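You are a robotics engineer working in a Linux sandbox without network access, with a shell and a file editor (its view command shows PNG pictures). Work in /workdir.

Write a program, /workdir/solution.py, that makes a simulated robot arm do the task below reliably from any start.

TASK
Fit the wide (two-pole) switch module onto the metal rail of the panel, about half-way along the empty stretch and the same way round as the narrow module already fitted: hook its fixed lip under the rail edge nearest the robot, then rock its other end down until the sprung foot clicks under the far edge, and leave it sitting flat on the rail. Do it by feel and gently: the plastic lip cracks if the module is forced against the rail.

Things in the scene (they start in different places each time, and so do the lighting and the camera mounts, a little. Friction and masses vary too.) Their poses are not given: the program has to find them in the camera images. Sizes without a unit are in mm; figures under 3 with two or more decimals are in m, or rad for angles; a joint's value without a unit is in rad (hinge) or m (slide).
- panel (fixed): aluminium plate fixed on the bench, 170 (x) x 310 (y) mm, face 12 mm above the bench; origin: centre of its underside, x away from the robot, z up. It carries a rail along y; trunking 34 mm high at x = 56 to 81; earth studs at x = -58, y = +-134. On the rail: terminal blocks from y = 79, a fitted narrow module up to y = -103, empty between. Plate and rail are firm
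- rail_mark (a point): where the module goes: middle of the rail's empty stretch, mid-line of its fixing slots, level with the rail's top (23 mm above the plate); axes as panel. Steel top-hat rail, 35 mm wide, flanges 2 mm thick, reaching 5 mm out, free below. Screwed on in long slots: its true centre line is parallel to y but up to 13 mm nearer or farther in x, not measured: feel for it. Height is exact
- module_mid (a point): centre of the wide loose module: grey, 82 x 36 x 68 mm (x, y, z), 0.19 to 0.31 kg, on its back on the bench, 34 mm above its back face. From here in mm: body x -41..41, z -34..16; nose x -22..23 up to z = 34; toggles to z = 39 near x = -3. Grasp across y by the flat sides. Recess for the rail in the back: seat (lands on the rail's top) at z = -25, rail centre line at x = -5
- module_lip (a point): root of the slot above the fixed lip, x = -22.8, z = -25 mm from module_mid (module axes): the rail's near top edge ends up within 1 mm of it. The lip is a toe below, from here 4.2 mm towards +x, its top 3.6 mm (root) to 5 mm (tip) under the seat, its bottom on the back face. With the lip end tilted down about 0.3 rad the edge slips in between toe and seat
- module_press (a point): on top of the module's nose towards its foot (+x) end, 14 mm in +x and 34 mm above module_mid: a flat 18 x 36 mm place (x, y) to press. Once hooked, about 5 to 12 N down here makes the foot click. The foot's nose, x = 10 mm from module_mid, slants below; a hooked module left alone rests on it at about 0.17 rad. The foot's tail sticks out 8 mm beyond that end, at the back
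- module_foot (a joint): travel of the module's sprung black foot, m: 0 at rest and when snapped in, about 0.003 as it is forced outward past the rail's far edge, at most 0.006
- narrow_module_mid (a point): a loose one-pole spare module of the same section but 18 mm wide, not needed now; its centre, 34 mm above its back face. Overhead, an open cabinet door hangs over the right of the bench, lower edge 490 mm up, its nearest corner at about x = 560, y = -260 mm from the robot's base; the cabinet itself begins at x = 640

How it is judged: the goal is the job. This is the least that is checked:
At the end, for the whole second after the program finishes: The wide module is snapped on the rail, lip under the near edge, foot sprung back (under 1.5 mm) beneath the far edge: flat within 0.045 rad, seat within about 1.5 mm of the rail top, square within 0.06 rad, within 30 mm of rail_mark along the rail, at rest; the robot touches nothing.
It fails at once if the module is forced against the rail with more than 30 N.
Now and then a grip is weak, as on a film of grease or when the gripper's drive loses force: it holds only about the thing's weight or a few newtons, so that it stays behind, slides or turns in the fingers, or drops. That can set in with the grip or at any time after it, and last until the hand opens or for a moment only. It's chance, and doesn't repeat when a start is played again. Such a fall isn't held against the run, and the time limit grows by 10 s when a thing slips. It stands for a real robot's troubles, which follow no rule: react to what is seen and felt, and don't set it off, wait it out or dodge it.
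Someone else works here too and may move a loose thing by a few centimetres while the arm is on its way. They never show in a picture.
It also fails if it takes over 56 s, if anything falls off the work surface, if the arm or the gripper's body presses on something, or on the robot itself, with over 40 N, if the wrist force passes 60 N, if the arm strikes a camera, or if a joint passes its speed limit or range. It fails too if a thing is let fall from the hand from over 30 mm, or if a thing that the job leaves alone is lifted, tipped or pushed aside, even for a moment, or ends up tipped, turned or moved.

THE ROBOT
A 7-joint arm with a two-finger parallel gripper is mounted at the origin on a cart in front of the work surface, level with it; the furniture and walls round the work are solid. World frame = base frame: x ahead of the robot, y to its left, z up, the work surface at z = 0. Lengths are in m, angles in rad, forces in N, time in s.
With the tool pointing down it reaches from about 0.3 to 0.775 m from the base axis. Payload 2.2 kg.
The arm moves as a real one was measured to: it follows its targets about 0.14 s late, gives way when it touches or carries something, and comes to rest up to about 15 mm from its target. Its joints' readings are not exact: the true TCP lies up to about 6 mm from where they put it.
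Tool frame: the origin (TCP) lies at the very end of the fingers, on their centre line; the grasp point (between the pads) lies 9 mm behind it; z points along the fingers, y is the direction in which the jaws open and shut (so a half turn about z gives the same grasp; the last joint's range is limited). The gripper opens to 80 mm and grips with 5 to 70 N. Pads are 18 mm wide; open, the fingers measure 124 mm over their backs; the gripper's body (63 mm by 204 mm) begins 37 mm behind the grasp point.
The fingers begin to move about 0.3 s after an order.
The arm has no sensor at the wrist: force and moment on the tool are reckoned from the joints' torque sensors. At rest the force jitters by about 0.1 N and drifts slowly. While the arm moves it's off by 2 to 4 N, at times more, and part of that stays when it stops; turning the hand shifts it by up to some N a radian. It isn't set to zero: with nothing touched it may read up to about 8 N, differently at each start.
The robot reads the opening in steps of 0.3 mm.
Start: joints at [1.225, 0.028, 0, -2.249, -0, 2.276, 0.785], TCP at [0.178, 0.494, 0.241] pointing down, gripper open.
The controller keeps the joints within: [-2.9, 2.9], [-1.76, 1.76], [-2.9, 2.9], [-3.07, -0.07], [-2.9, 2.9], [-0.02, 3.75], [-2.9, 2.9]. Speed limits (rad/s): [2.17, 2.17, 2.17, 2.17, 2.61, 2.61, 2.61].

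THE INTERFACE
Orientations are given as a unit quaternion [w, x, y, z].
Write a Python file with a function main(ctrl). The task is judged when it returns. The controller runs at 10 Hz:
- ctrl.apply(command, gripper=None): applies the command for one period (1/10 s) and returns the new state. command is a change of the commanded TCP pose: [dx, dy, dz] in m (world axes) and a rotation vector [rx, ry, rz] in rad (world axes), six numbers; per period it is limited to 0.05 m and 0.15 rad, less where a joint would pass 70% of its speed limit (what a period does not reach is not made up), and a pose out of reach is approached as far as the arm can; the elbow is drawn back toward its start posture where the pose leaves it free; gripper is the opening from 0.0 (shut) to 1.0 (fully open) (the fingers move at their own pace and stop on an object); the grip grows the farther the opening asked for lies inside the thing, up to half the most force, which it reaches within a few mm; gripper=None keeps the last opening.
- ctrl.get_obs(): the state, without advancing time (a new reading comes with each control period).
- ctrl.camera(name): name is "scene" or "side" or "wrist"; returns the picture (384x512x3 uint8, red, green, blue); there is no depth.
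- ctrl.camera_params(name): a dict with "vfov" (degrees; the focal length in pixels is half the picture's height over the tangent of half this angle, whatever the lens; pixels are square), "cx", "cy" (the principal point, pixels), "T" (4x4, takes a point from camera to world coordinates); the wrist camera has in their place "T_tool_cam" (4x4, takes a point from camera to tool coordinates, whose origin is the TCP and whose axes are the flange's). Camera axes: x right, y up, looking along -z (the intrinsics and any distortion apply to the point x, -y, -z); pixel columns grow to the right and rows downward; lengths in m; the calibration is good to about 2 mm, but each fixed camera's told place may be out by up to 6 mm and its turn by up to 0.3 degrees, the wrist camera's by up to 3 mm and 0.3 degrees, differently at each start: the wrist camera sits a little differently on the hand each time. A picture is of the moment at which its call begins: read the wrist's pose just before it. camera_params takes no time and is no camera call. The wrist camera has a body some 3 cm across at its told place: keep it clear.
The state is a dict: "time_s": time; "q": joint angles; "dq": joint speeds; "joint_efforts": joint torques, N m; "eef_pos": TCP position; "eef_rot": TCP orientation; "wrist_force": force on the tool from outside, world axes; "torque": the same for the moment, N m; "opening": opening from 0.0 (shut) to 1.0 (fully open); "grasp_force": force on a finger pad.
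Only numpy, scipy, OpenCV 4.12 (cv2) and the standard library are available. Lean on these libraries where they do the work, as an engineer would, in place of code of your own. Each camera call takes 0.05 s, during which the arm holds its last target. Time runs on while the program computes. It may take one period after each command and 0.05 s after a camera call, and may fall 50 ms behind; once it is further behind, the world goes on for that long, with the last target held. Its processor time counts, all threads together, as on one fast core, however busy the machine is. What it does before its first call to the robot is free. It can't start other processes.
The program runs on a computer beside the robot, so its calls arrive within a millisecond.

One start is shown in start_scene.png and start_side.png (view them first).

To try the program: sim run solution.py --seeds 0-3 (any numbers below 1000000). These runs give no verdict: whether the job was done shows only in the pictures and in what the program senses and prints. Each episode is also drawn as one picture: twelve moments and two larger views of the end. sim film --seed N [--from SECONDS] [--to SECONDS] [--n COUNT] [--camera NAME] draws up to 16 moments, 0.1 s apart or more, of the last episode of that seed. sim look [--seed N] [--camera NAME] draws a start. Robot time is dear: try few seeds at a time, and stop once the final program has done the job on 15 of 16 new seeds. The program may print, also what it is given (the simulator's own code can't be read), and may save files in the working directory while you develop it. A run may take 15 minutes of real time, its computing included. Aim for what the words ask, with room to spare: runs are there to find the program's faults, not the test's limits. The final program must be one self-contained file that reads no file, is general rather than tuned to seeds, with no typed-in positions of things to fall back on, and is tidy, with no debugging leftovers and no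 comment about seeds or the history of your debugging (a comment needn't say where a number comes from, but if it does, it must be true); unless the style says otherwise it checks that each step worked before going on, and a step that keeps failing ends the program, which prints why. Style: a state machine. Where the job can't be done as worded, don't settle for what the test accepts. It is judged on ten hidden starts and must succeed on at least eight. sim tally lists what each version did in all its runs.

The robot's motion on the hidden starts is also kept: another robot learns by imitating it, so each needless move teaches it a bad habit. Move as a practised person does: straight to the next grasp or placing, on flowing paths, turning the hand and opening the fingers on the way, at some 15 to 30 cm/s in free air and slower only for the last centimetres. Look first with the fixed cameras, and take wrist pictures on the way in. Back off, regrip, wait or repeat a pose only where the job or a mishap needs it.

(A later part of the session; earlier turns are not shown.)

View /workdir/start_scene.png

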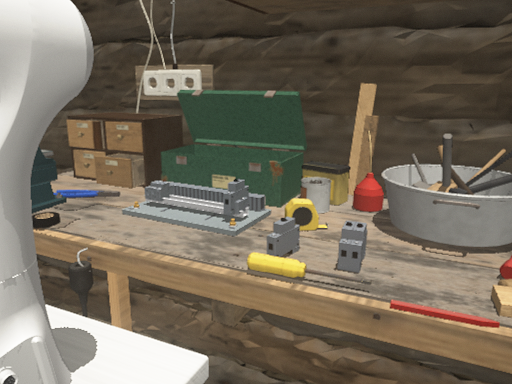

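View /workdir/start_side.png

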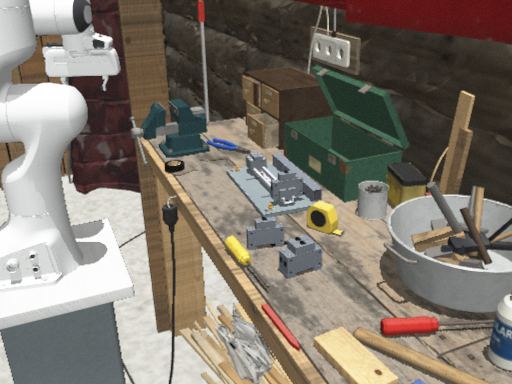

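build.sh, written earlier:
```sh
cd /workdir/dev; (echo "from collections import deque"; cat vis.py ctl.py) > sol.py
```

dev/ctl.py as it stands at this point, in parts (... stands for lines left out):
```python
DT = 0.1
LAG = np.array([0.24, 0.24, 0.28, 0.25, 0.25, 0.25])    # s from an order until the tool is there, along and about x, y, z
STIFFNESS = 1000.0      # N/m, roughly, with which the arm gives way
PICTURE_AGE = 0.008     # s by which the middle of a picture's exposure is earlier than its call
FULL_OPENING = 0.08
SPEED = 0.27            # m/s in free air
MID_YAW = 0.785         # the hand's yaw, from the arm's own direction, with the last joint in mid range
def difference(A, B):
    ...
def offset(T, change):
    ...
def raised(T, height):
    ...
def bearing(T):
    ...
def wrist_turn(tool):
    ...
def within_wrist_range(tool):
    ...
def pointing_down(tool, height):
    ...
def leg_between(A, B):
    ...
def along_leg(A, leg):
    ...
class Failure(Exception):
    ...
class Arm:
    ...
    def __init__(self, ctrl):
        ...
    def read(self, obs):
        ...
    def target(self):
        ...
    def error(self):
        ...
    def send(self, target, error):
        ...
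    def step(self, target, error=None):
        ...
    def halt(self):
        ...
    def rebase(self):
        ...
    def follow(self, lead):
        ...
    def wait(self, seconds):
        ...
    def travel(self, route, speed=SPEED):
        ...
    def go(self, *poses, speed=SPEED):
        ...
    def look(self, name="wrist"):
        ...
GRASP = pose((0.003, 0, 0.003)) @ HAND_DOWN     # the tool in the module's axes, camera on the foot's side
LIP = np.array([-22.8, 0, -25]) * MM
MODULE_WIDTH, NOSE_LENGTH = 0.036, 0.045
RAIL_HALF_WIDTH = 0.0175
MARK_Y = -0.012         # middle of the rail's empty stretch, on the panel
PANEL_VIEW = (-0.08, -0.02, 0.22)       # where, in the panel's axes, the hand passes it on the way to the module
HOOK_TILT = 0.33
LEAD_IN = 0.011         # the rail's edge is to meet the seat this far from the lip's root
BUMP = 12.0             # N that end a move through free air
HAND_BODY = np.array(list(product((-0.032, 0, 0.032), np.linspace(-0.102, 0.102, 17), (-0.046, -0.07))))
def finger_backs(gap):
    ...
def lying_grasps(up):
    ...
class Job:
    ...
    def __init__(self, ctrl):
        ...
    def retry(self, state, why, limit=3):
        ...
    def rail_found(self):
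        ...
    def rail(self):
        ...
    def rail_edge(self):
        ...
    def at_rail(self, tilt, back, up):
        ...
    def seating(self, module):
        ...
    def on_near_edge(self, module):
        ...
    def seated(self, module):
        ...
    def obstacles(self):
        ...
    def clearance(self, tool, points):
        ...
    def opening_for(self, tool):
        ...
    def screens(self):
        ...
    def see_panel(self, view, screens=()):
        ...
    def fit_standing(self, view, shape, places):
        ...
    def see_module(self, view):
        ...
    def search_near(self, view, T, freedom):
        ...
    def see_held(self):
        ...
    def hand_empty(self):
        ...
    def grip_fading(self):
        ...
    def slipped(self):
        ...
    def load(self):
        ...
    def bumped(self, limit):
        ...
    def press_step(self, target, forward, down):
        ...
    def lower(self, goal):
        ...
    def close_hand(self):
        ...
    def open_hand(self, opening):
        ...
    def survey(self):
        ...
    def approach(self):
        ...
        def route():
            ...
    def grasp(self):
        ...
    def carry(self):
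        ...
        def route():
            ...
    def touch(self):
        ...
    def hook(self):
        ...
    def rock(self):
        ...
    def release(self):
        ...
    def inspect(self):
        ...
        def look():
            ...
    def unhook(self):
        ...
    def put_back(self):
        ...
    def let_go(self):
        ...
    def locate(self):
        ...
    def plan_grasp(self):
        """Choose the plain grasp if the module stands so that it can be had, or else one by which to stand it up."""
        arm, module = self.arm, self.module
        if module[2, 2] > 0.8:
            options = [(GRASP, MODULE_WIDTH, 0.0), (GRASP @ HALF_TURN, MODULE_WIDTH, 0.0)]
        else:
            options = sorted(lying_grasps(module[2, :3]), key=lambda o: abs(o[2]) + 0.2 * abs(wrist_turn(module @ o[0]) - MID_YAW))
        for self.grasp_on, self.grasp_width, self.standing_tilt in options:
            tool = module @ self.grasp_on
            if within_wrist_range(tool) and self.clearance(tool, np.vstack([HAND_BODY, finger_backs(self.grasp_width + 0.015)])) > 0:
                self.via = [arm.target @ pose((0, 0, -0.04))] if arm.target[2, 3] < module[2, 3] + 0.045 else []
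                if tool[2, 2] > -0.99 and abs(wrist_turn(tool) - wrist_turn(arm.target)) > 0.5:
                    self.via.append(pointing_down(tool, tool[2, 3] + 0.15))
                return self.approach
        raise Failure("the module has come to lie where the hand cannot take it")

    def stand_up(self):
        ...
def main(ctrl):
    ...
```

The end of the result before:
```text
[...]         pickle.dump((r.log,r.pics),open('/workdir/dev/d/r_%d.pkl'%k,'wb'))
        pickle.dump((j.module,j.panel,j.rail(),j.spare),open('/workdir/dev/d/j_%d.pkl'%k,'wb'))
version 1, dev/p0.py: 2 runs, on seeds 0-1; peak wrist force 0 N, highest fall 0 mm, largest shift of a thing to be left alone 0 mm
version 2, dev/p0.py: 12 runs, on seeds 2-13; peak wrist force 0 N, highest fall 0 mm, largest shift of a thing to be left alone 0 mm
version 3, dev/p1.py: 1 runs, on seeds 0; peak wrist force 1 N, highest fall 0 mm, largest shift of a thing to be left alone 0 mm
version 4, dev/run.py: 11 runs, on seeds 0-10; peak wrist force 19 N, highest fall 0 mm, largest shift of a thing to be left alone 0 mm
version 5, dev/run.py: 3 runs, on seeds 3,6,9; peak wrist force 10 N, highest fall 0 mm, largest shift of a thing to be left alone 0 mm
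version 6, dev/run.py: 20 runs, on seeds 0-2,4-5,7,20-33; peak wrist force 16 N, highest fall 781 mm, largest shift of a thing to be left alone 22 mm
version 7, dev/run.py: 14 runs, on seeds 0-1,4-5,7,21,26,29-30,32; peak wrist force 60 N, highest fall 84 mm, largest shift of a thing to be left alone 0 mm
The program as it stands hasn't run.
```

```bash
cd /workdir; sh dev/build.sh; sim run dev/run.py --seeds 0-1 > dev/o30.txt; grep -vE "press|held|panel q" dev/o30.txt | cut -c1-180
```

```text
seed 0: ran (34.65 s, 2.65 s of it while the program computed)
  peaks (forces smoothed over 0.04 s; joint_speed as a share of its limit): {'wrist_N': 9.01, 'joint_speed': 0.67}
  printed:
    0.0 SURVEY
    0.1 APPROACH
    3.6 module q0.68 [ 475.4 -279.8   32.3] -0.30 err [  -2.8 -142.3 -144.2  -16.7   11.4 -170. ] open 62
    3.9 module q0.69 [ 474.1 -280.    31.8] -0.29 err [   1.5  -87.  -130.8  -14.4   10.2 -114.6] open 62
    4.2 module q0.79 [ 472.9 -278.6   31.5] -0.29 err [  -0.4  -26.2 -113.6   -4.8    5.5  -42.1] open 62
    4.4 module q0.74 [ 472.7 -279.6   33.1] -0.29 err [  0.6   2.8 -75.1   0.3  -3.5  -0.3] open 62
    4.7 module q0.78 [ 472.5 -280.3   33.3] -0.30 err [ -2.   -3.8 -31.5   1.2  -8.3  -3.4] open 62
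    4.9 GRASP
    5.6 grasp [ -2.7   1.6   2.3 -10.5  -7.    1. ]
    5.6 CARRY
    6.3 FAULT
    7.0 s: the module has left the hand
    7.0 LOCATE
    8.2 located [ 514.  -232.4   14.1] [  0. 100.   0.] -1.14
    8.2 PLAN_GRASP
    8.2 APPROACH
    10.6 module q0.79 [ 514.  -232.4   14.2] -1.14 err [  24.7  -93.7 -190.8   48.  -191.1  420.4] open 71
    10.8 module q0.75 [ 514.1 -232.2   14.4] -1.15 err [  27.3  -87.6 -189.7   55.3 -198.6  370.6] open 71
    11.1 module q0.74 [ 513.6 -231.5   15. ] -1.15 err [  22.7  -58.1 -181.6   82.4 -235.1  239.7] open 71
    11.3 module q0.77 [ 513.1 -231.6   16.2] -1.15 err [   9.6  -14.3 -154.    93.1 -253.    82. ] open 71
    11.6 module q0.83 [ 512.8 -232.4   16.1] -1.15 err [  10.1   11.6 -117.2   44.2 -155.4    3.4] open 71
    11.8 module q0.82 [ 513.1 -232.6   15.7] -1.15 err [ 19.7  13.7 -88.2   8.3 -39.6  -6.5] open 71
    12.1 module q0.73 [ 513.  -232.6   16.1] -1.14 err [ 20.9   3.2 -52.6   3.5 -11.2  -4.7] open 71
    12.3 module q0.72 [ 512.6 -232.4   16. ] -1.14 err [  7.3  -2.2 -18.6   2.4 -14.2  -5.8] open 71
    12.5 STAND_UP
    22.3 s: the module had to be stood up
    22.3 PLAN_GRASP
    22.3 APPROACH
    22.4 module q0.75 [460.5 185.6  30.5] 0.27 err [    4.5    13.   -125.1    24.6   -16.6 -1568.1] open 62
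    22.6 module q0.77 [460.5 185.4  30.2] 0.27 err [    4.6    12.3  -126.1     0.6    -2.9 -1538.4] open 62
    22.9 module q0.79 [460.1 185.5  30.4] 0.28 err [    4.2    11.6  -125.9    -4.      0.6 -1391. ] open 62
    23.1 module q0.79 [459.6 185.2  30.4] 0.28 err [    4.3     9.   -125.9    -3.8     2.2 -1154.6] open 62
    23.4 module q0.84 [459.  185.3  30.9] 0.28 err [   3.9    8.5 -124.6   -3.7    3.5 -906.5] open 62
    23.6 module q0.88 [458.1 185.2  30.2] 0.28 err [   3.1    7.6 -120.3   -4.2    2.3 -666.6] open 62
    23.9 module q0.90 [457.4 185.5  30.1] 0.28 err [   2.7    6.8 -114.9   -4.1   -0.  -423.4] open 62
    24.1 module q0.89 [457.  185.8  30.8] 0.28 err [   2.1    4.1 -111.1   -6.     1.1 -192.7] open 62
    24.4 module q0.86 [456.8 186.1  31.8] 0.27 err [  1.3   1.4 -93.6  -8.5   3.1 -45.3] open 62
    24.6 module q0.78 [456.6 185.9  32.5] 0.27 err [  2.2   0.1 -54.2  -3.3   0.5   2.6] open 62
    24.9 module q0.78 [456.4 185.8  32.7] 0.27 err [  1.8  -2.1 -17.3   4.8  -3.    4.5] open 62
    25.1 GRASP
    25.8 grasp [ -2.2   1.7   1.7  -7.   -1.4 -13.1]
    25.8 CARRY
    27.9 TOUCH
    28.7 HOOK
    29.9 ROCK
    31.6 RELEASE
    32.2 INSPECT
    33.3 s: the module is on the rail
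    33.3 FINAL [-0.6  0.1  2.1] tilt 0.000 skew 0.001
    LOG 8059717503
seed 1: ran (11.54 s, 2.59 s of it while the program computed)
  peaks (forces smoothed over 0.04 s; joint_speed as a share of its limit): {'wrist_N': 5.04, 'joint_speed': 0.31}
  printed:
    0.0 SURVEY
    0.1 APPROACH
    3.2 module q0.74 [ 460.7 -147.9   29.3] 0.02 err [ -23.1 -138.9 -146.    -4.6   -8.4 -133. ] open 62
    3.4 module q0.74 [ 459.8 -147.2   29.3] 0.02 err [ -11.5  -89.2 -138.7   -8.3    0.7  -82.6] open 62
    3.7 module q0.85 [ 459.1 -145.9   28.9] 0.03 err [  -1.5  -33.7 -125.2  -20.1   12.5  -28.1] open 62
    3.9 module q0.80 [ 459.3 -145.6   31.6] 0.02 err [  7.    0.5 -84.1 -12.4   9.4  -0. ] open 62
    4.2 module q0.83 [ 458.9 -146.6   32.3] 0.02 err [  4.8  -4.2 -37.2   1.   -4.1  -3.4] open 62
    4.4 GRASP
    5.1 grasp [ -1.6  -1.5   0.8 -10.7 -12.9  -2.5]
    5.1 CARRY
    6.0 FAULT
    6.8 s: the module has left the hand
    6.8 LOCATE
    8.0 located [560.8  20.   31.5] [ -0.  -0. 100.] -0.47
    8.0 PLAN_GRASP
    Gave up: the module has come to lie where the hand cannot take it
    LOG 6240605003
seed 0 drawn, picture: /workdir/pics/film_65_0.png
seed 1 drawn, picture: /workdir/pics/film_65_1.png
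2 run
```

View /workdir/pics/film_65_1.png

```bash
cd /workdir; cat dev/v.py; cat > dev/t9.py <<'E'
import pickle,numpy as np,cv2
log,pics=pickle.load(open('dev/d/r_6240605003.pkl','rb'))
cv2.imwrite('dev/a.png',cv2.resize(pics[-1][2][...,::-1],None,fx=2,fy=2))
print([None if x is None else np.round(x[:3,3]*1e3) for x in pickle.load(open('dev/d/j_6240605003.pkl','rb'))])
E
python3 dev/t9.py
```

View /workdir/dev/a.png

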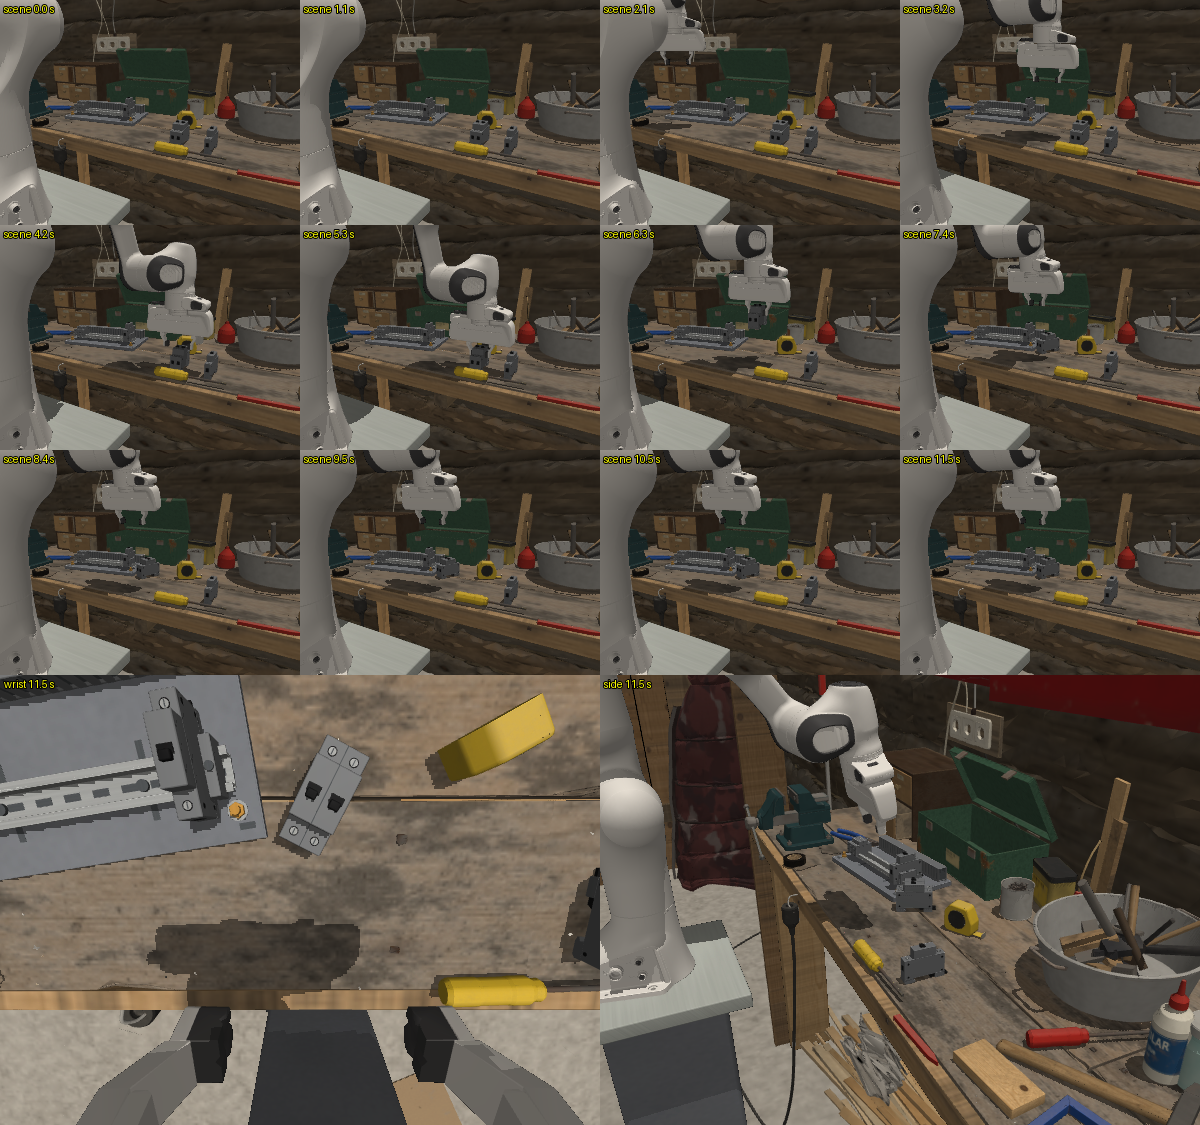

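```text
import pickle,cv2,numpy as np
def load(i): return pickle.load(open('/workdir/dev/d/s%d.pkl'%i,'rb'))
def proj(p,P):
    f=192/np.tan(np.radians(p['vfov'])/2); T=p['T']
    c=(np.asarray(P)-T[:3,3])@T[:3,:3]
    return np.stack([p['cx']+f*c[...,0]/-c[...,2],p['cy']-f*c[...,1]/-c[...,2]],-1)
def ortho(im,p,z,x0=.3,x1=.8,y0=-.45,y1=.35,r=.001):
    X,Y=np.meshgrid(np.arange(x1,x0,-r),np.arange(y1,y0,-r),indexing='ij')
    uv=proj(p,np.stack([X,Y,0*X+z],-1)).astype('f4')
    return cv2.remap(im,uv[...,0],uv[...,1],cv2.INTER_CUBIC)
def save(n,im): cv2.imwrite('/workdir/dev/'+n+'.png',im[...,::-1])
def draw(im,view,shape,T,k=1,col=(255,0,0),org=(0,0)):
    import vis
    vis_=~shape.hides(vis.move(vis.inv(T),view.eye),shape.points)
    for u in view.project(vis.move(T,shape.points[vis_])):
        cv2.circle(im,tuple(np.int32((u-org+.5)*k-.5).tolist()),1,col,-1)
def big(im,k): return cv2.resize(im,None,fx=k,fy=k,interpolation=cv2.INTER_CUBIC)
def tool(o):
    from scipy.spatial.transform import Rotation as R
    T=np.eye(4);T[:3,:3]=R.from_quat(o['eef_rot'],scalar_first=True).as_matrix();T[:3,3]=o['eef_pos'];return T
np.set_printoptions(precision=3,suppress=True,linewidth=200)
def run(k): return pickle.load(open('/workdir/dev/d/r_%d.pkl'%k,'rb'))
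def wview(p):
    import vis
    n,o,im,pp=p
    return vis.View(im,pp,tool(o)@pp['T_tool_cam'] if n=='wrist' else pp['T'])
def sheet(ims,w=4):
    ims=list(ims); ims+=[ims[0]*0]*(-len(ims)%w)
    return np.vstack([np.hstack(ims[i:i+w]) for i in range(0,len(ims),w)])
def lab(im,t):
    im=im.copy(); cv2.putText(im,t,(5,18),0,.6,(255,255,0),2); return im
[array([561.,  20.,  31.]), array([590., 234.,  -2.]), array([563., 229.,  -2.]), array([ 448., -248.,   31.])]
```

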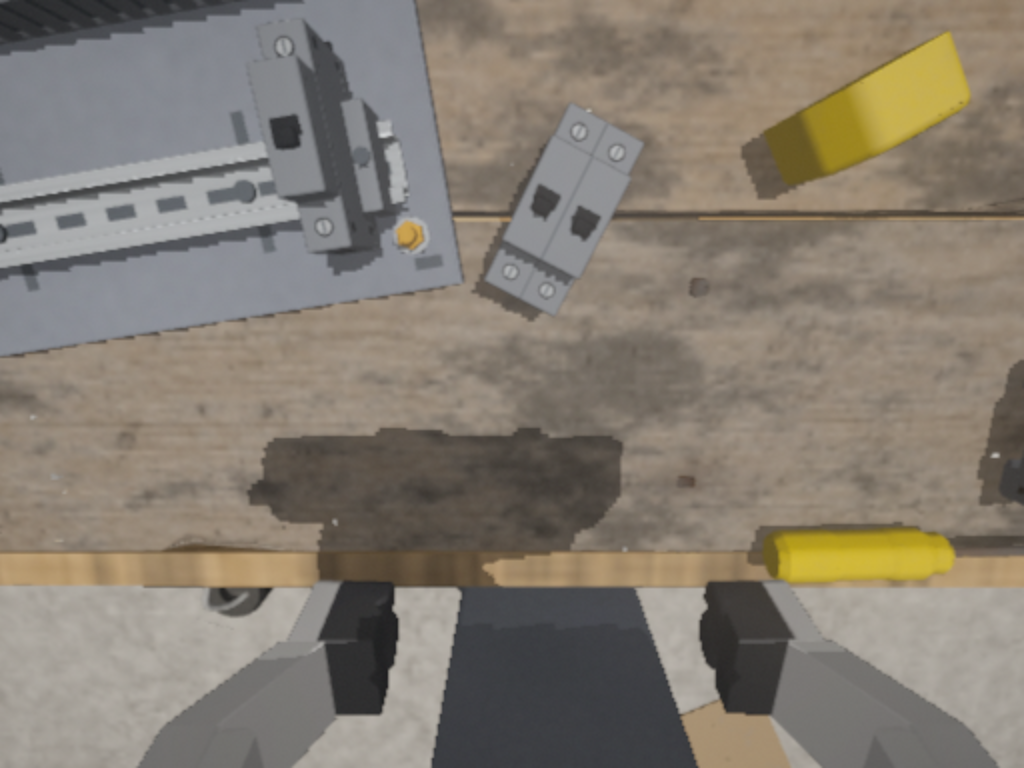

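```bash
cd /workdir; python3 - <<'E'
s=open('dev/ctl.py').read()
s=s.replace("""            options = [(GRASP, MODULE_WIDTH, 0.0), (GRASP @ HALF_TURN, MODULE_WIDTH, 0.0)]
""","""            by_nose = raised(GRASP, 0.019)
            options = [(T, MODULE_WIDTH, 0.0) for T in (GRASP, GRASP @ HALF_TURN, by_nose, by_nose @ HALF_TURN)]
""")
open('dev/ctl.py','w').write(s)
E
sh dev/build.sh; sim run dev/run.py --seeds 1,4,7 > dev/o31.txt; grep -vE "press|held|panel q|module q" dev/o31.txt | cut -c1-180
```

```text
seed 1: ran (33.52 s, 2.52 s of it while the program computed)
  peaks (forces smoothed over 0.04 s; joint_speed as a share of its limit): {'wrist_N': 13.22, 'joint_speed': 0.5}
  printed:
    0.0 SURVEY
    0.1 APPROACH
    4.4 GRASP
    5.1 grasp [ -1.6  -1.5   0.8 -10.7 -12.9  -2.5]
    5.1 CARRY
    6.0 FAULT
    6.8 s: the module has left the hand
    6.8 LOCATE
    8.0 located [560.8  20.   31.5] [ -0.  -0. 100.] -0.47
    8.0 PLAN_GRASP
    8.0 APPROACH
    11.7 STAND_UP
    19.5 s: the module had to be stood up
    19.5 PLAN_GRASP
    19.5 APPROACH
    20.6 GRASP
    21.3 grasp [-0.4 -1.7  3.2  1.3 -8.3  0.1]
    21.3 CARRY
    21.5 s: the grip gives way as the module is lifted
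    21.5 PUT_BACK
    21.5 LET_GO
    22.5 GRASP
    23.1 grasp [-0.1 -1.6  0.4 -0.8 -0.6 -1. ]
    23.1 CARRY
    26.6 TOUCH
    27.3 HOOK
    28.7 ROCK
    30.5 RELEASE
    31.0 INSPECT
    32.1 s: the module is on the rail
    32.1 FINAL [0.4 1.1 2.5] tilt 0.005 skew 0.004
    LOG 6240605003
seed 4: ran (52.94 s, 8.54 s of it while the program computed)
  peaks (forces smoothed over 0.04 s; joint_speed as a share of its limit): {'wrist_N': 9.03, 'joint_speed': 0.57}
  printed:
    0.0 SURVEY
    0.1 APPROACH
    4.5 GRASP
    5.2 grasp [ -2.1   0.6   1.5 -13.   -7.6  -2.9]
    5.2 CARRY
    6.6 FAULT
    7.3 s: the module has left the hand
    7.3 LOCATE
    8.6 located [443.6 203.7   9.8] [ -0. 100.  -0.] 1.82
    8.6 PLAN_GRASP
    8.6 APPROACH
    19.1 s: the module is not where it was expected
    19.1 LOCATE
    23.9 located [445.4 204.5  12.6] [ -0. 100.  -0.] 1.81
    23.9 PLAN_GRASP
    23.9 APPROACH
    31.1 STAND_UP
    40.9 s: the module had to be stood up
    40.9 PLAN_GRASP
    40.9 APPROACH
    43.7 GRASP
    44.4 grasp [-2.1  0.6  1.7 -8.2  0.1 -8.1]
    44.4 CARRY
    46.5 TOUCH
    47.3 HOOK
    48.3 ROCK
    49.9 RELEASE
    50.4 INSPECT
    51.5 s: the module is on the rail
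    51.5 FINAL [-0.1  0.   3. ] tilt 0.005 skew 0.003
    LOG 6521792603
seed 7: stopped at 56.00 s: out of time (56.0 s, 4.52 s of it while the program computed)
  peaks (forces smoothed over 0.04 s; joint_speed as a share of its limit): {'wrist_N': 16.61, 'joint_speed': 0.57}
  printed:
    0.0 SURVEY
    0.1 APPROACH
    4.5 GRASP
    5.2 grasp [ -1.6  -0.4   1.  -12.5 -11.   -2.6]
    5.2 CARRY
    5.6 FAULT
    5.9 s: the grip gives way as the module is lifted
    5.9 PUT_BACK
    6.3 LET_GO
    7.3 LOCATE
    8.6 located [ 485.3 -166.    14.6] [ -0. 100.   0.] -0.52
    8.6 PLAN_GRASP
    8.6 APPROACH
    14.2 STAND_UP
    27.1 s: the module had to be stood up
    27.1 PLAN_GRASP
    27.1 APPROACH
    29.2 s: the module is not where it was expected
    29.2 LOCATE
    34.2 located [432.9 266.6  14.1] [  0. 100.   0.] -2.52
    34.2 PLAN_GRASP
    34.2 APPROACH
    40.0 STAND_UP
    48.5 s: the module had to be stood up
    48.5 PLAN_GRASP
    48.5 APPROACH
    51.3 GRASP
    52.0 grasp [ 2.4 -0.4  1.2 -7.8 -6.2 -8.3]
    52.0 CARRY
    LOG 5734956903
seed 1 drawn, picture: /workdir/pics/film_68_1.png
seed 4 drawn, picture: /workdir/pics/film_68_4.png
seed 7 drawn, picture: /workdir/pics/film_68_7.png
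3 run
```

```bash
cd /workdir; awk '/^seed 4/,/^seed 7: st/' dev/o31.txt | awk '$1>8 && $1<32' | cut -c1-150; echo; awk '/^seed 7: st/,0' dev/o31.txt | awk '$1>5 && $1<41' | cut -c1-150; sim film --seed 7 --from 14 --to 29 --n 16 --camera side
```

```text
    8.6 located [443.6 203.7   9.8] [ -0. 100.  -0.] 1.82
    8.6 PLAN_GRASP
    8.6 APPROACH
    14.8 module q0.51 [443.6 203.7   9.8] 1.82 err [  -21.6    49.   -193.8  -284.4   -37.1 -2885.5] open 71
    15.1 module q0.00 [443.6 203.7   9.8] 1.82 err [  -21.1    47.8  -193.8  -292.4   -43.5 -2933.6] open 71
    15.3 module q0.00 [443.6 203.7   9.8] 1.82 err [  -20.6    45.6  -194.   -310.1   -67.7 -3071.1] open 71
    15.6 module q0.00 [443.6 203.7   9.8] 1.82 err [ -20.    42.8 -191.5  305.4  105.2 2959.5] open 71
    15.8 module q0.00 [443.6 203.7   9.8] 1.82 err [ -19.7   38.9 -186.5  287.   142.3 2716.4] open 71
    16.1 module q0.00 [443.6 203.7   9.8] 1.82 err [ -18.9   35.  -183.   265.   174.7 2473.9] open 71
    16.3 module q0.00 [443.6 203.7   9.8] 1.82 err [ -17.3   31.6 -180.5  239.8  203.6 2232.9] open 71
    16.6 module q0.00 [443.6 203.7   9.8] 1.82 err [ -15.5   27.9 -177.1  212.8  228.3 1992.7] open 71
    16.8 module q0.00 [443.6 203.7   9.8] 1.82 err [ -13.8   23.7 -173.6  182.   245.7 1755.1] open 71
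    17.1 module q0.00 [443.6 203.7   9.8] 1.82 err [ -11.7   18.8 -170.6  145.4  256.7 1520.6] open 71
    17.3 module q0.00 [443.6 203.7   9.8] 1.82 err [  -9.8   15.6 -167.5  112.2  277.9 1280.4] open 71
    17.6 module q0.00 [443.6 203.7   9.8] 1.82 err [  -8.1   13.2 -164.2   81.1  300.9 1037.5] open 71
    17.8 module q0.00 [443.6 203.7   9.8] 1.82 err [  -6.    10.3 -161.    47.5  313.8  796.1] open 71
    18.1 module q0.00 [443.6 203.7   9.8] 1.82 err [  -4.     7.5 -158.6   14.   320.1  555.7] open 71
    18.3 module q0.00 [443.6 203.7   9.8] 1.82 err [  -3.4    3.9 -156.5  -24.7  325.   316.4] open 71
    18.6 module q0.00 [443.6 203.7   9.8] 1.82 err [  -2.2    0.8 -149.7  -58.8  312.4  110.2] open 71
    18.8 module q0.00 [443.6 203.7   9.8] 1.82 err [  -5.2   -0.5 -133.8  -42.1  200.5    1.7] open 71
    19.1 module q0.00 [443.6 203.7   9.8] 1.82 err [-25.9  -7.7 -99.1 -10.8  59.8 -13.8] open 71
    19.1 s: the module is not where it was expected
    19.1 LOCATE
    23.9 located [445.4 204.5  12.6] [ -0. 100.  -0.] 1.81
    23.9 PLAN_GRASP
    23.9 APPROACH
    26.1 module q0.87 [445.4 204.4  12.3] 1.81 err [   59.4     7.4  -191.6  -283.4   -26.  -2885.9] open 71
    26.4 module q0.84 [445.3 204.4  12.1] 1.81 err [   59.4     7.6  -191.6  -284.8   -40.4 -2919.6] open 71
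    26.6 module q0.82 [445.3 204.5  11.8] 1.81 err [   57.5    11.4  -192.   -294.    -95.2 -3072.9] open 71
    26.9 module q0.83 [445.6 204.   12.1] 1.81 err [  57.1   12.8 -191.7  291.8  119.8 2954.9] open 71
    27.1 module q0.77 [445.6 203.9  11.9] 1.81 err [  55.1    9.7 -189.8  267.7  143.7 2708.8] open 71
    27.4 module q0.74 [445.4 204.2  12.6] 1.81 err [  47.     7.7 -183.   257.   176.7 2466.2] open 71
    27.6 module q0.73 [445.5 203.6  11.4] 1.81 err [  40.1    5.4 -179.   239.2  204.9 2225.6] open 71
    27.9 module q0.74 [445.5 203.9  11.7] 1.81 err [  36.5    3.7 -176.5  212.5  229.6 1983.6] open 71
    28.1 module q0.78 [445.6 203.3  10.8] 1.81 err [  32.9    1.3 -174.9  182.7  250.5 1743.2] open 71
    28.4 module q0.77 [445.7 203.1  10.2] 1.81 err [  28.5   -0.7 -171.8  150.2  265.  1507.3] open 71
    28.6 module q0.81 [445.8 202.9   9.7] 1.81 err [  23.2   -0.5 -168.9  113.3  274.9 1273.2] open 71
    28.9 module q0.78 [445.7 203.2   9.8] 1.81 err [  18.4    0.2 -166.1   81.   296.9 1029.6] open 71
    29.1 module q0.75 [446.2 203.2   9. ] 1.80 err [  15.2   -1.  -164.    47.4  314.7  785.5] open 71
    29.4 module q0.90 [445.7 203.9  10.4] 1.81 err [  10.5    0.4 -159.6   12.1  323.2  547.7] open 71
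    29.6 module q0.85 [445.5 204.1  11.1] 1.81 err [   6.8    0.7 -156.5  -23.2  324.6  307.4] open 71
    29.9 module q0.82 [445.3 203.9  11.1] 1.81 err [   1.7   -0.4 -151.9  -56.7  310.7  105.3] open 71
    30.1 module q0.88 [445.  203.9  11.8] 1.81 err [  -9.6   -0.4 -134.4  -35.6  197.9    1.2] open 71
    30.4 module q0.81 [443.8 203.2  12.6] 1.81 err [-30.5  -4.1 -94.4   6.6  61.  -16.1] open 71
    30.6 module q0.62 [444.2 203.2  13.6] 1.82 err [-25.7  -4.6 -39.6  20.9 -13.9  -9.4] open 71
    30.9 module q0.61 [443.8 203.2  13. ] 1.82 err [-14.7  -4.8 -16.2  12.  -15.3  -6.8] open 71
    31.1 STAND_UP

    5.2 held True  grip 34.9 foot 0.0
    5.2 grasp [ -1.6  -0.4   1.  -12.5 -11.   -2.6]
    5.2 CARRY
    5.4 held True [-0.   0.   0.1 -0.8  4.6 -1.6] grip 34.9 foot 0.0
    5.6 FAULT
    5.7 held True [-0.   0.   0.1 -1.1  4.  -1.5] grip 34.9 foot 0.0
    5.9 held True [-0.2  0.5  6.7 -4.5  4.6  0.6] grip 0.0 foot 0.0
    5.9 s: the grip gives way as the module is lifted
    5.9 PUT_BACK
    6.3 LET_GO
    7.3 LOCATE
    8.6 located [ 485.3 -166.    14.6] [ -0. 100.   0.] -0.52
    8.6 PLAN_GRASP
    8.6 APPROACH
    10.9 module q0.82 [ 485.3 -166.1   14.4] -0.52 err [   32.1   -65.5  -186.8   266.5   152.  -2083.4] open 71
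    11.2 module q0.79 [ 485.4 -165.9   14.2] -0.52 err [   32.9   -63.3  -186.7   264.1   149.4 -2047.2] open 71
    11.4 module q0.87 [ 485.7 -165.    15.4] -0.52 err [   31.8   -58.4  -180.9   250.8   124.5 -1897.4] open 71
    11.7 module q0.89 [ 485.6 -164.8   15.6] -0.51 err [   25.4   -49.9  -170.8   228.9    83.3 -1674.1] open 71
    11.9 module q0.87 [ 485.7 -164.8   15.4] -0.51 err [   21.3   -40.2  -160.7   187.7    45.5 -1433.3] open 71
    12.2 module q0.79 [ 485.7 -164.8   15.7] -0.52 err [   18.1   -31.6  -153.2   156.9    14.9 -1197.9] open 71
    12.4 module q0.82 [ 485.8 -164.5   15.1] -0.52 err [  16.1  -22.4 -145.8  134.2  -12.3 -965.3] open 71
    12.7 module q0.71 [ 485.8 -164.9   15. ] -0.52 err [  13.   -14.9 -136.6   97.1  -18.  -723.8] open 71
    12.9 module q0.62 [ 485.9 -165.    15.5] -0.52 err [  10.5   -6.7 -127.1   59.7  -19.5 -479.6] open 71
    13.2 module q0.69 [ 485.8 -164.8   14.8] -0.52 err [   8.8    0.6 -119.9   23.1  -21.7 -240.7] open 71
    13.4 module q0.73 [ 485.6 -164.8   15.1] -0.51 err [   5.8    7.1 -104.     4.8   -7.4  -61.6] open 71
    13.7 module q0.70 [ 485.7 -165.2   16.2] -0.52 err [  5.3   6.9 -65.9   2.5  -5.4   2.6] open 71
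    13.9 module q0.67 [ 485.5 -165.5   16.6] -0.52 err [  1.8   0.4 -24.8   2.  -11.2  13.9] open 71
    14.2 STAND_UP
    23.6   press [-40.6  42.5 -16.4] tilt -0.015 skew 1.880 F [-2.9 -1.1  0.8]
    23.6   press [-40.5  42.5 -16.5] tilt -0.016 skew 1.880 F [-2.6 -1.1  0.8]
    23.8   press [-40.   42.4 -16.6] tilt -0.017 skew 1.881 F [-1.8 -1.1  1. ]
    23.9   press [-39.5  42.6 -16.9] tilt -0.019 skew 1.881 F [-0.3 -0.5 -0.2]
    27.1 s: the module had to be stood up
    27.1 PLAN_GRASP
    27.1 APPROACH
    27.2 module q0.13 [470.7 229.3  34. ] -2.57 err [   8.8    0.7 -122.5   -1.2  -23.5 1562.6] open 62
    27.5 module q0.14 [470.7 229.3  34. ] -2.57 err [   8.3    1.  -122.8    2.8   -0.5 1535.6] open 62
    27.8 module q0.18 [470.7 229.3  34. ] -2.57 err [   8.1    0.4 -122.9    2.     3.7 1393.4] open 62
    28.0 module q0.19 [470.7 229.3  34. ] -2.57 err [   7.4    1.3 -122.9    0.5    4.6 1159.3] open 62
    28.2 module q0.21 [470.7 229.3  34. ] -2.57 err [   7.4    1.3 -122.5   -0.2    5.2  912.9] open 62
    28.5 module q0.11 [470.7 229.3  34. ] -2.57 err [   7.2    0.9 -119.5   -0.5    4.2  667.8] open 62
    28.8 module q0.10 [470.7 229.3  34. ] -2.57 err [   7.2    1.  -113.9    1.3    2.4  423.9] open 62
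    29.0 module q0.12 [470.7 229.3  34. ] -2.57 err [   4.3    2.5 -110.8    2.3    3.8  194.9] open 62
    29.2 module q0.12 [470.7 229.3  34. ] -2.57 err [  2.2   1.3 -95.2   2.4   6.8  41.7] open 62
    29.2 s: the module is not where it was expected
    29.2 LOCATE
    34.2 located [432.9 266.6  14.1] [  0. 100.   0.] -2.52
    34.2 PLAN_GRASP
    34.2 APPROACH
    36.4 module q0.84 [432.9 266.7  14.1] -2.52 err [ -24.3   61.1 -189.9 -550.6  278.  2137.8] open 71
    36.6 module q0.82 [432.9 266.7  13.9] -2.53 err [ -23.9   60.4 -190.2 -548.   273.4 2102. ] open 71
    36.9 module q0.78 [432.7 266.3  13. ] -2.53 err [ -22.1   57.3 -190.7 -537.9  240.3 1947.5] open 71
    37.1 module q0.86 [433.2 265.7  13. ] -2.53 err [ -16.2   50.3 -189.4 -522.8  161.1 1728.2] open 71
    37.4 module q0.84 [433.5 265.5  13.8] -2.54 err [ -10.2   45.4 -182.8 -500.1   88.7 1492.1] open 71
    37.6 module q0.81 [433.4 265.2  14.3] -2.53 err [  -8.5   38.9 -174.8 -470.    24.6 1260. ] open 71
    37.9 module q0.74 [433.7 264.7  13.8] -2.53 err [ -10.1   30.5 -171.  -439.   -31.3 1024. ] open 71
    38.1 module q0.80 [434.4 264.4  14.1] -2.54 err [  -7.1   22.  -165.8 -408.   -82.3  787.4] open 71
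    38.4 module q0.62 [434.6 264.1  13.4] -2.54 err [  -3.1   12.8 -162.  -380.7 -130.2  553.3] open 71
    38.6 module q0.57 [435.1 263.7  13.2] -2.54 err [   0.1    4.7 -158.1 -352.6 -170.1  317.9] open 71
    38.9 module q0.63 [435.1 264.1  13.1] -2.53 err [   2.1    0.3 -151.5 -283.1 -175.3  114.2] open 71
    39.1 module q0.72 [435.3 264.1  13.7] -2.53 err [  12.4  -12.2 -133.4 -154.5 -126.3   -7.8] open 71
    39.4 module q0.76 [435.3 264.1  15.1] -2.52 err [ 23.  -25.6 -96.5 -40.7 -42.8 -11. ] open 71
    39.6 module q0.65 [434.6 264.2  16.3] -2.52 err [ 12.4 -17.8 -52.2   2.5 -11.8  -3.2] open 71
    39.9 module q0.57 [434.1 264.7  16.7] -2.52 err [ -1.   -2.3 -18.3   3.8  -9.2   2.1] open 71
    40.0 STAND_UP
picture: /workdir/pics/part_0_7.png
```

View /workdir/pics/part_0_7.png

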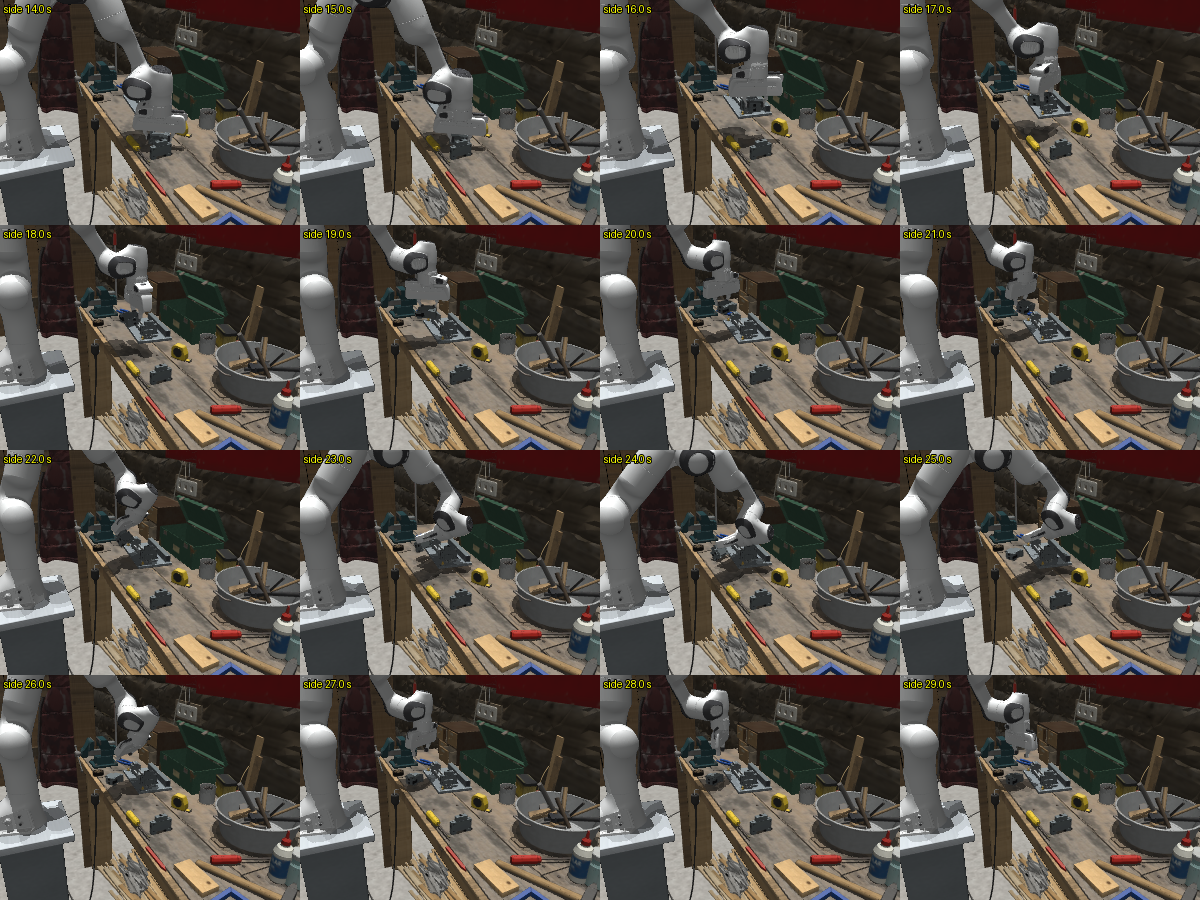

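```bash
cd /workdir; sim film --seed 7 --from 22.6 --to 26 --n 12 --camera wrist; cat > dev/t9.py <<'E'
import sys; sys.path.insert(0,'dev')
from v import *
log,pics=run(5734956903)
for o,c,g,s in log:
    if 21.5<o['time_s']<26: print('%.1f'%o['time_s'],np.array(o['eef_pos'])*1e3,tool(o)[:3,2],np.array(o['wrist_force']),'%.1f %.1f'%(o['opening']*80,o['grasp_force']))
E
python3 dev/t9.py
```

```text
picture: /workdir/pics/part_1_7.png
21.6 [460.653 224.899 144.841] [-0.224  0.328 -0.918] [-0.971 -1.162 -1.516] 44.4 34.9
21.6 [460.233 226.079 143.026] [-0.251  0.369 -0.895] [-1.101 -1.106 -2.227] 44.4 34.9
21.8 [459.862 227.075 141.37 ] [-0.278  0.409 -0.869] [-0.46  -1.443 -1.736] 44.4 34.9
21.9 [459.695 227.491 139.718] [-0.303  0.448 -0.841] [-0.06  -1.348 -1.271] 44.4 34.9
21.9 [459.73  227.378 137.985] [-0.327  0.485 -0.811] [ 0.176 -2.05  -1.759] 44.4 34.9
22.1 [459.842 227.12  136.078] [-0.35   0.522 -0.778] [-0.16  -2.556 -1.349] 44.4 34.9
22.1 [459.987 226.987 134.082] [-0.372  0.556 -0.743] [-0.501 -2.926 -2.737] 44.4 34.9
22.2 [460.002 227.169 132.01 ] [-0.393  0.589 -0.706] [ 0.06  -2.274 -0.873] 44.4 34.9
22.4 [459.987 227.551 129.993] [-0.414  0.62  -0.667] [-0.143 -3.041 -0.552] 44.4 34.9
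22.4 [459.934 227.984 128.026] [-0.433  0.649 -0.626] [ 0.475 -2.523 -1.042] 44.4 34.9
22.6 [459.897 228.261 126.131] [-0.45   0.676 -0.583] [-0.233 -2.319 -1.203] 44.4 34.9
22.6 [459.931 228.347 124.285] [-0.467  0.701 -0.539] [ 0.943 -1.546 -1.353] 44.4 34.9
22.8 [459.988 228.291 122.435] [-0.482  0.725 -0.493] [ 0.811 -3.148 -1.867] 44.4 34.9
22.9 [460.147 228.098 120.115] [-0.494  0.745 -0.447] [ 1.063 -3.263 -1.809] 44.4 34.9
22.9 [460.724 227.605 116.127] [-0.503  0.761 -0.409] [-0.068 -4.287 -0.849] 44.4 34.9
23.1 [461.261 227.183 109.889] [-0.509  0.773 -0.379] [-0.252 -3.756 -1.266] 44.4 34.9
23.1 [461.582 227.33  101.978] [-0.513  0.78  -0.358] [ 0.609 -2.801 -1.576] 44.4 34.9
23.2 [461.548 228.17   94.028] [-0.515  0.785 -0.344] [ 0.895 -3.692 -2.412] 44.4 34.9
23.4 [462.394 229.096  91.423] [-0.516  0.789 -0.333] [ 0.588 -3.862  0.932] 44.4 34.9
23.4 [463.499 229.587  91.749] [-0.515  0.791 -0.331] [-2.55  -4.92   3.353] 44.4 34.9
23.6 [463.568 229.654  91.94 ] [-0.514  0.792 -0.33 ] [-2.356 -4.758  1.771] 44.4 34.9
23.6 [463.686 229.719  92.088] [-0.514  0.792 -0.329] [-2.148 -4.772  1.713] 44.4 34.9
23.8 [464.058 229.964  92.137] [-0.512  0.793 -0.329] [-1.344 -4.761  1.912] 44.4 34.9
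23.9 [464.324 230.42   92.347] [-0.511  0.795 -0.328] [ 0.238 -4.382  0.782] 50.7 0.0
23.9 [464.533 230.887  92.543] [-0.51   0.796 -0.326] [-0.302 -4.49   0.629] 60.2 0.0
24.1 [464.752 231.207  92.808] [-0.509  0.797 -0.324] [-0.957 -4.839  0.923] 69.9 0.0
24.1 [464.911 231.435  93.104] [-0.508  0.799 -0.322] [-0.761 -4.27   1.069] 78.2 0.0
24.2 [464.926 231.383  93.301] [-0.508  0.799 -0.321] [-0.819 -3.597  0.514] 79.9 0.0
24.4 [464.877 231.014  93.528] [-0.509  0.799 -0.32 ] [-0.345 -3.022 -0.695] 79.9 0.0
24.4 [465.432 228.795  93.606] [-0.508  0.799 -0.321] [-1.079 -3.73  -1.121] 80.1 0.0
24.6 [468.288 224.162  94.396] [-0.504  0.8   -0.325] [-0.577 -3.286 -0.397] 80.1 0.0
24.6 [473.596 217.306  98.171] [-0.501  0.802 -0.326] [-0.996 -3.264  1.187] 80.1 0.0
24.8 [480.182 209.338 104.484] [-0.498  0.801 -0.331] [ 0.071 -4.361  0.278] 80.1 0.0
24.9 [485.84  202.58  111.884] [-0.493  0.796 -0.35 ] [ 1.352 -4.815  0.717] 80.1 0.0
24.9 [489.278 199.398 120.732] [-0.493  0.785 -0.375] [ 1.459 -4.233  2.631] 80.1 0.0
25.1 [491.316 199.921 128.298] [-0.487  0.769 -0.414] [-0.769 -4.933  0.872] 80.1 0.0
25.1 [490.492 202.957 132.161] [-0.475  0.748 -0.463] [ 0.757 -3.382  1.997] 80.1 0.0
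25.2 [486.847 207.116 133.17 ] [-0.462  0.722 -0.516] [ 0.4   -3.042  1.862] 80.1 0.0
25.4 [482.005 210.956 133.273] [-0.447  0.692 -0.567] [ 0.952 -2.642  2.647] 80.1 0.0
25.4 [478.058 213.039 133.953] [-0.43   0.662 -0.614] [ 0.147 -2.928  2.868] 80.1 0.0
25.6 [475.797 213.2   135.503] [-0.41   0.633 -0.657] [-0.987 -2.902  2.915] 80.1 0.0
25.6 [475.024 211.988 137.431] [-0.389  0.603 -0.697] [-0.4   -3.527  0.513] 80.1 0.0
25.8 [474.73  210.885 139.179] [-0.366  0.572 -0.734] [-0.521 -3.295  1.117] 80.1 0.0
25.9 [474.142 211.063 140.458] [-0.344  0.537 -0.77 ] [-0.116 -3.02   0.915] 80.1 0.0
25.9 [472.979 212.791 141.489] [-0.322  0.5   -0.804] [-1.548 -1.949  0.449] 80.1 0.0
```

View /workdir/pics/part_1_7.png

```bash
cd /workdir; cat > dev/t9.py <<'E'
import sys; sys.path.insert(0,'dev')
from v import *
log,pics=run(5734956903)
print(pics[3][3])
for o,c,g,s in log:
    if 23.3<o['time_s']<23.5: print(tool(o), tool(o)@pics[3][3]['T_tool_cam'])
print(pickle.load(open('dev/d/j_5734956903.pkl','rb'))[1])
E
python3 dev/t9.py
```

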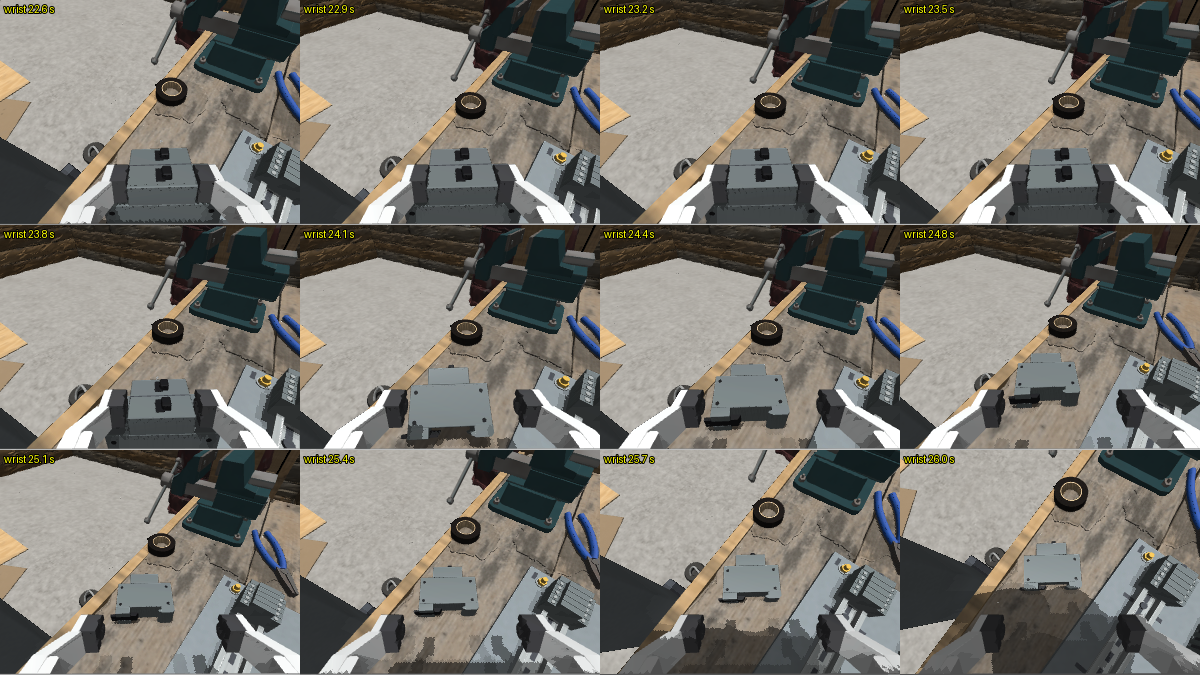

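```text
{'vfov': 67.59171415614864, 'cx': 257.99948902462774, 'cy': 196.23191098435194, 'T_tool_cam': array([[-0.001,  0.927,  0.376,  0.083],
       [ 1.   ,  0.001,  0.   , -0.008],
       [ 0.   ,  0.376, -0.927, -0.092],
       [ 0.   ,  0.   ,  0.   ,  1.   ]])}
[[-0.185  0.836 -0.516  0.462]
 [ 0.278  0.548  0.789  0.229]
 [ 0.943  0.002 -0.333  0.091]
 [ 0.     0.     0.     1.   ]] [[ 0.837 -0.364  0.409  0.488]
 [ 0.548  0.555 -0.627  0.175]
 [ 0.001  0.748  0.663  0.2  ]
 [ 0.     0.     0.     1.   ]]
[[-0.185  0.837 -0.515  0.463]
 [ 0.275  0.547  0.791  0.23 ]
 [ 0.944  0.005 -0.331  0.092]
 [ 0.     0.     0.     1.   ]] [[ 0.837 -0.364  0.408  0.489]
 [ 0.547  0.552 -0.629  0.175]
 [ 0.004  0.75   0.662  0.2  ]
 [ 0.     0.     0.     1.   ]]
[[ 0.996  0.087  0.     0.596]
 [-0.087  0.996  0.     0.228]
 [ 0.     0.     1.    -0.002]
 [ 0.     0.     0.     1.   ]]
```

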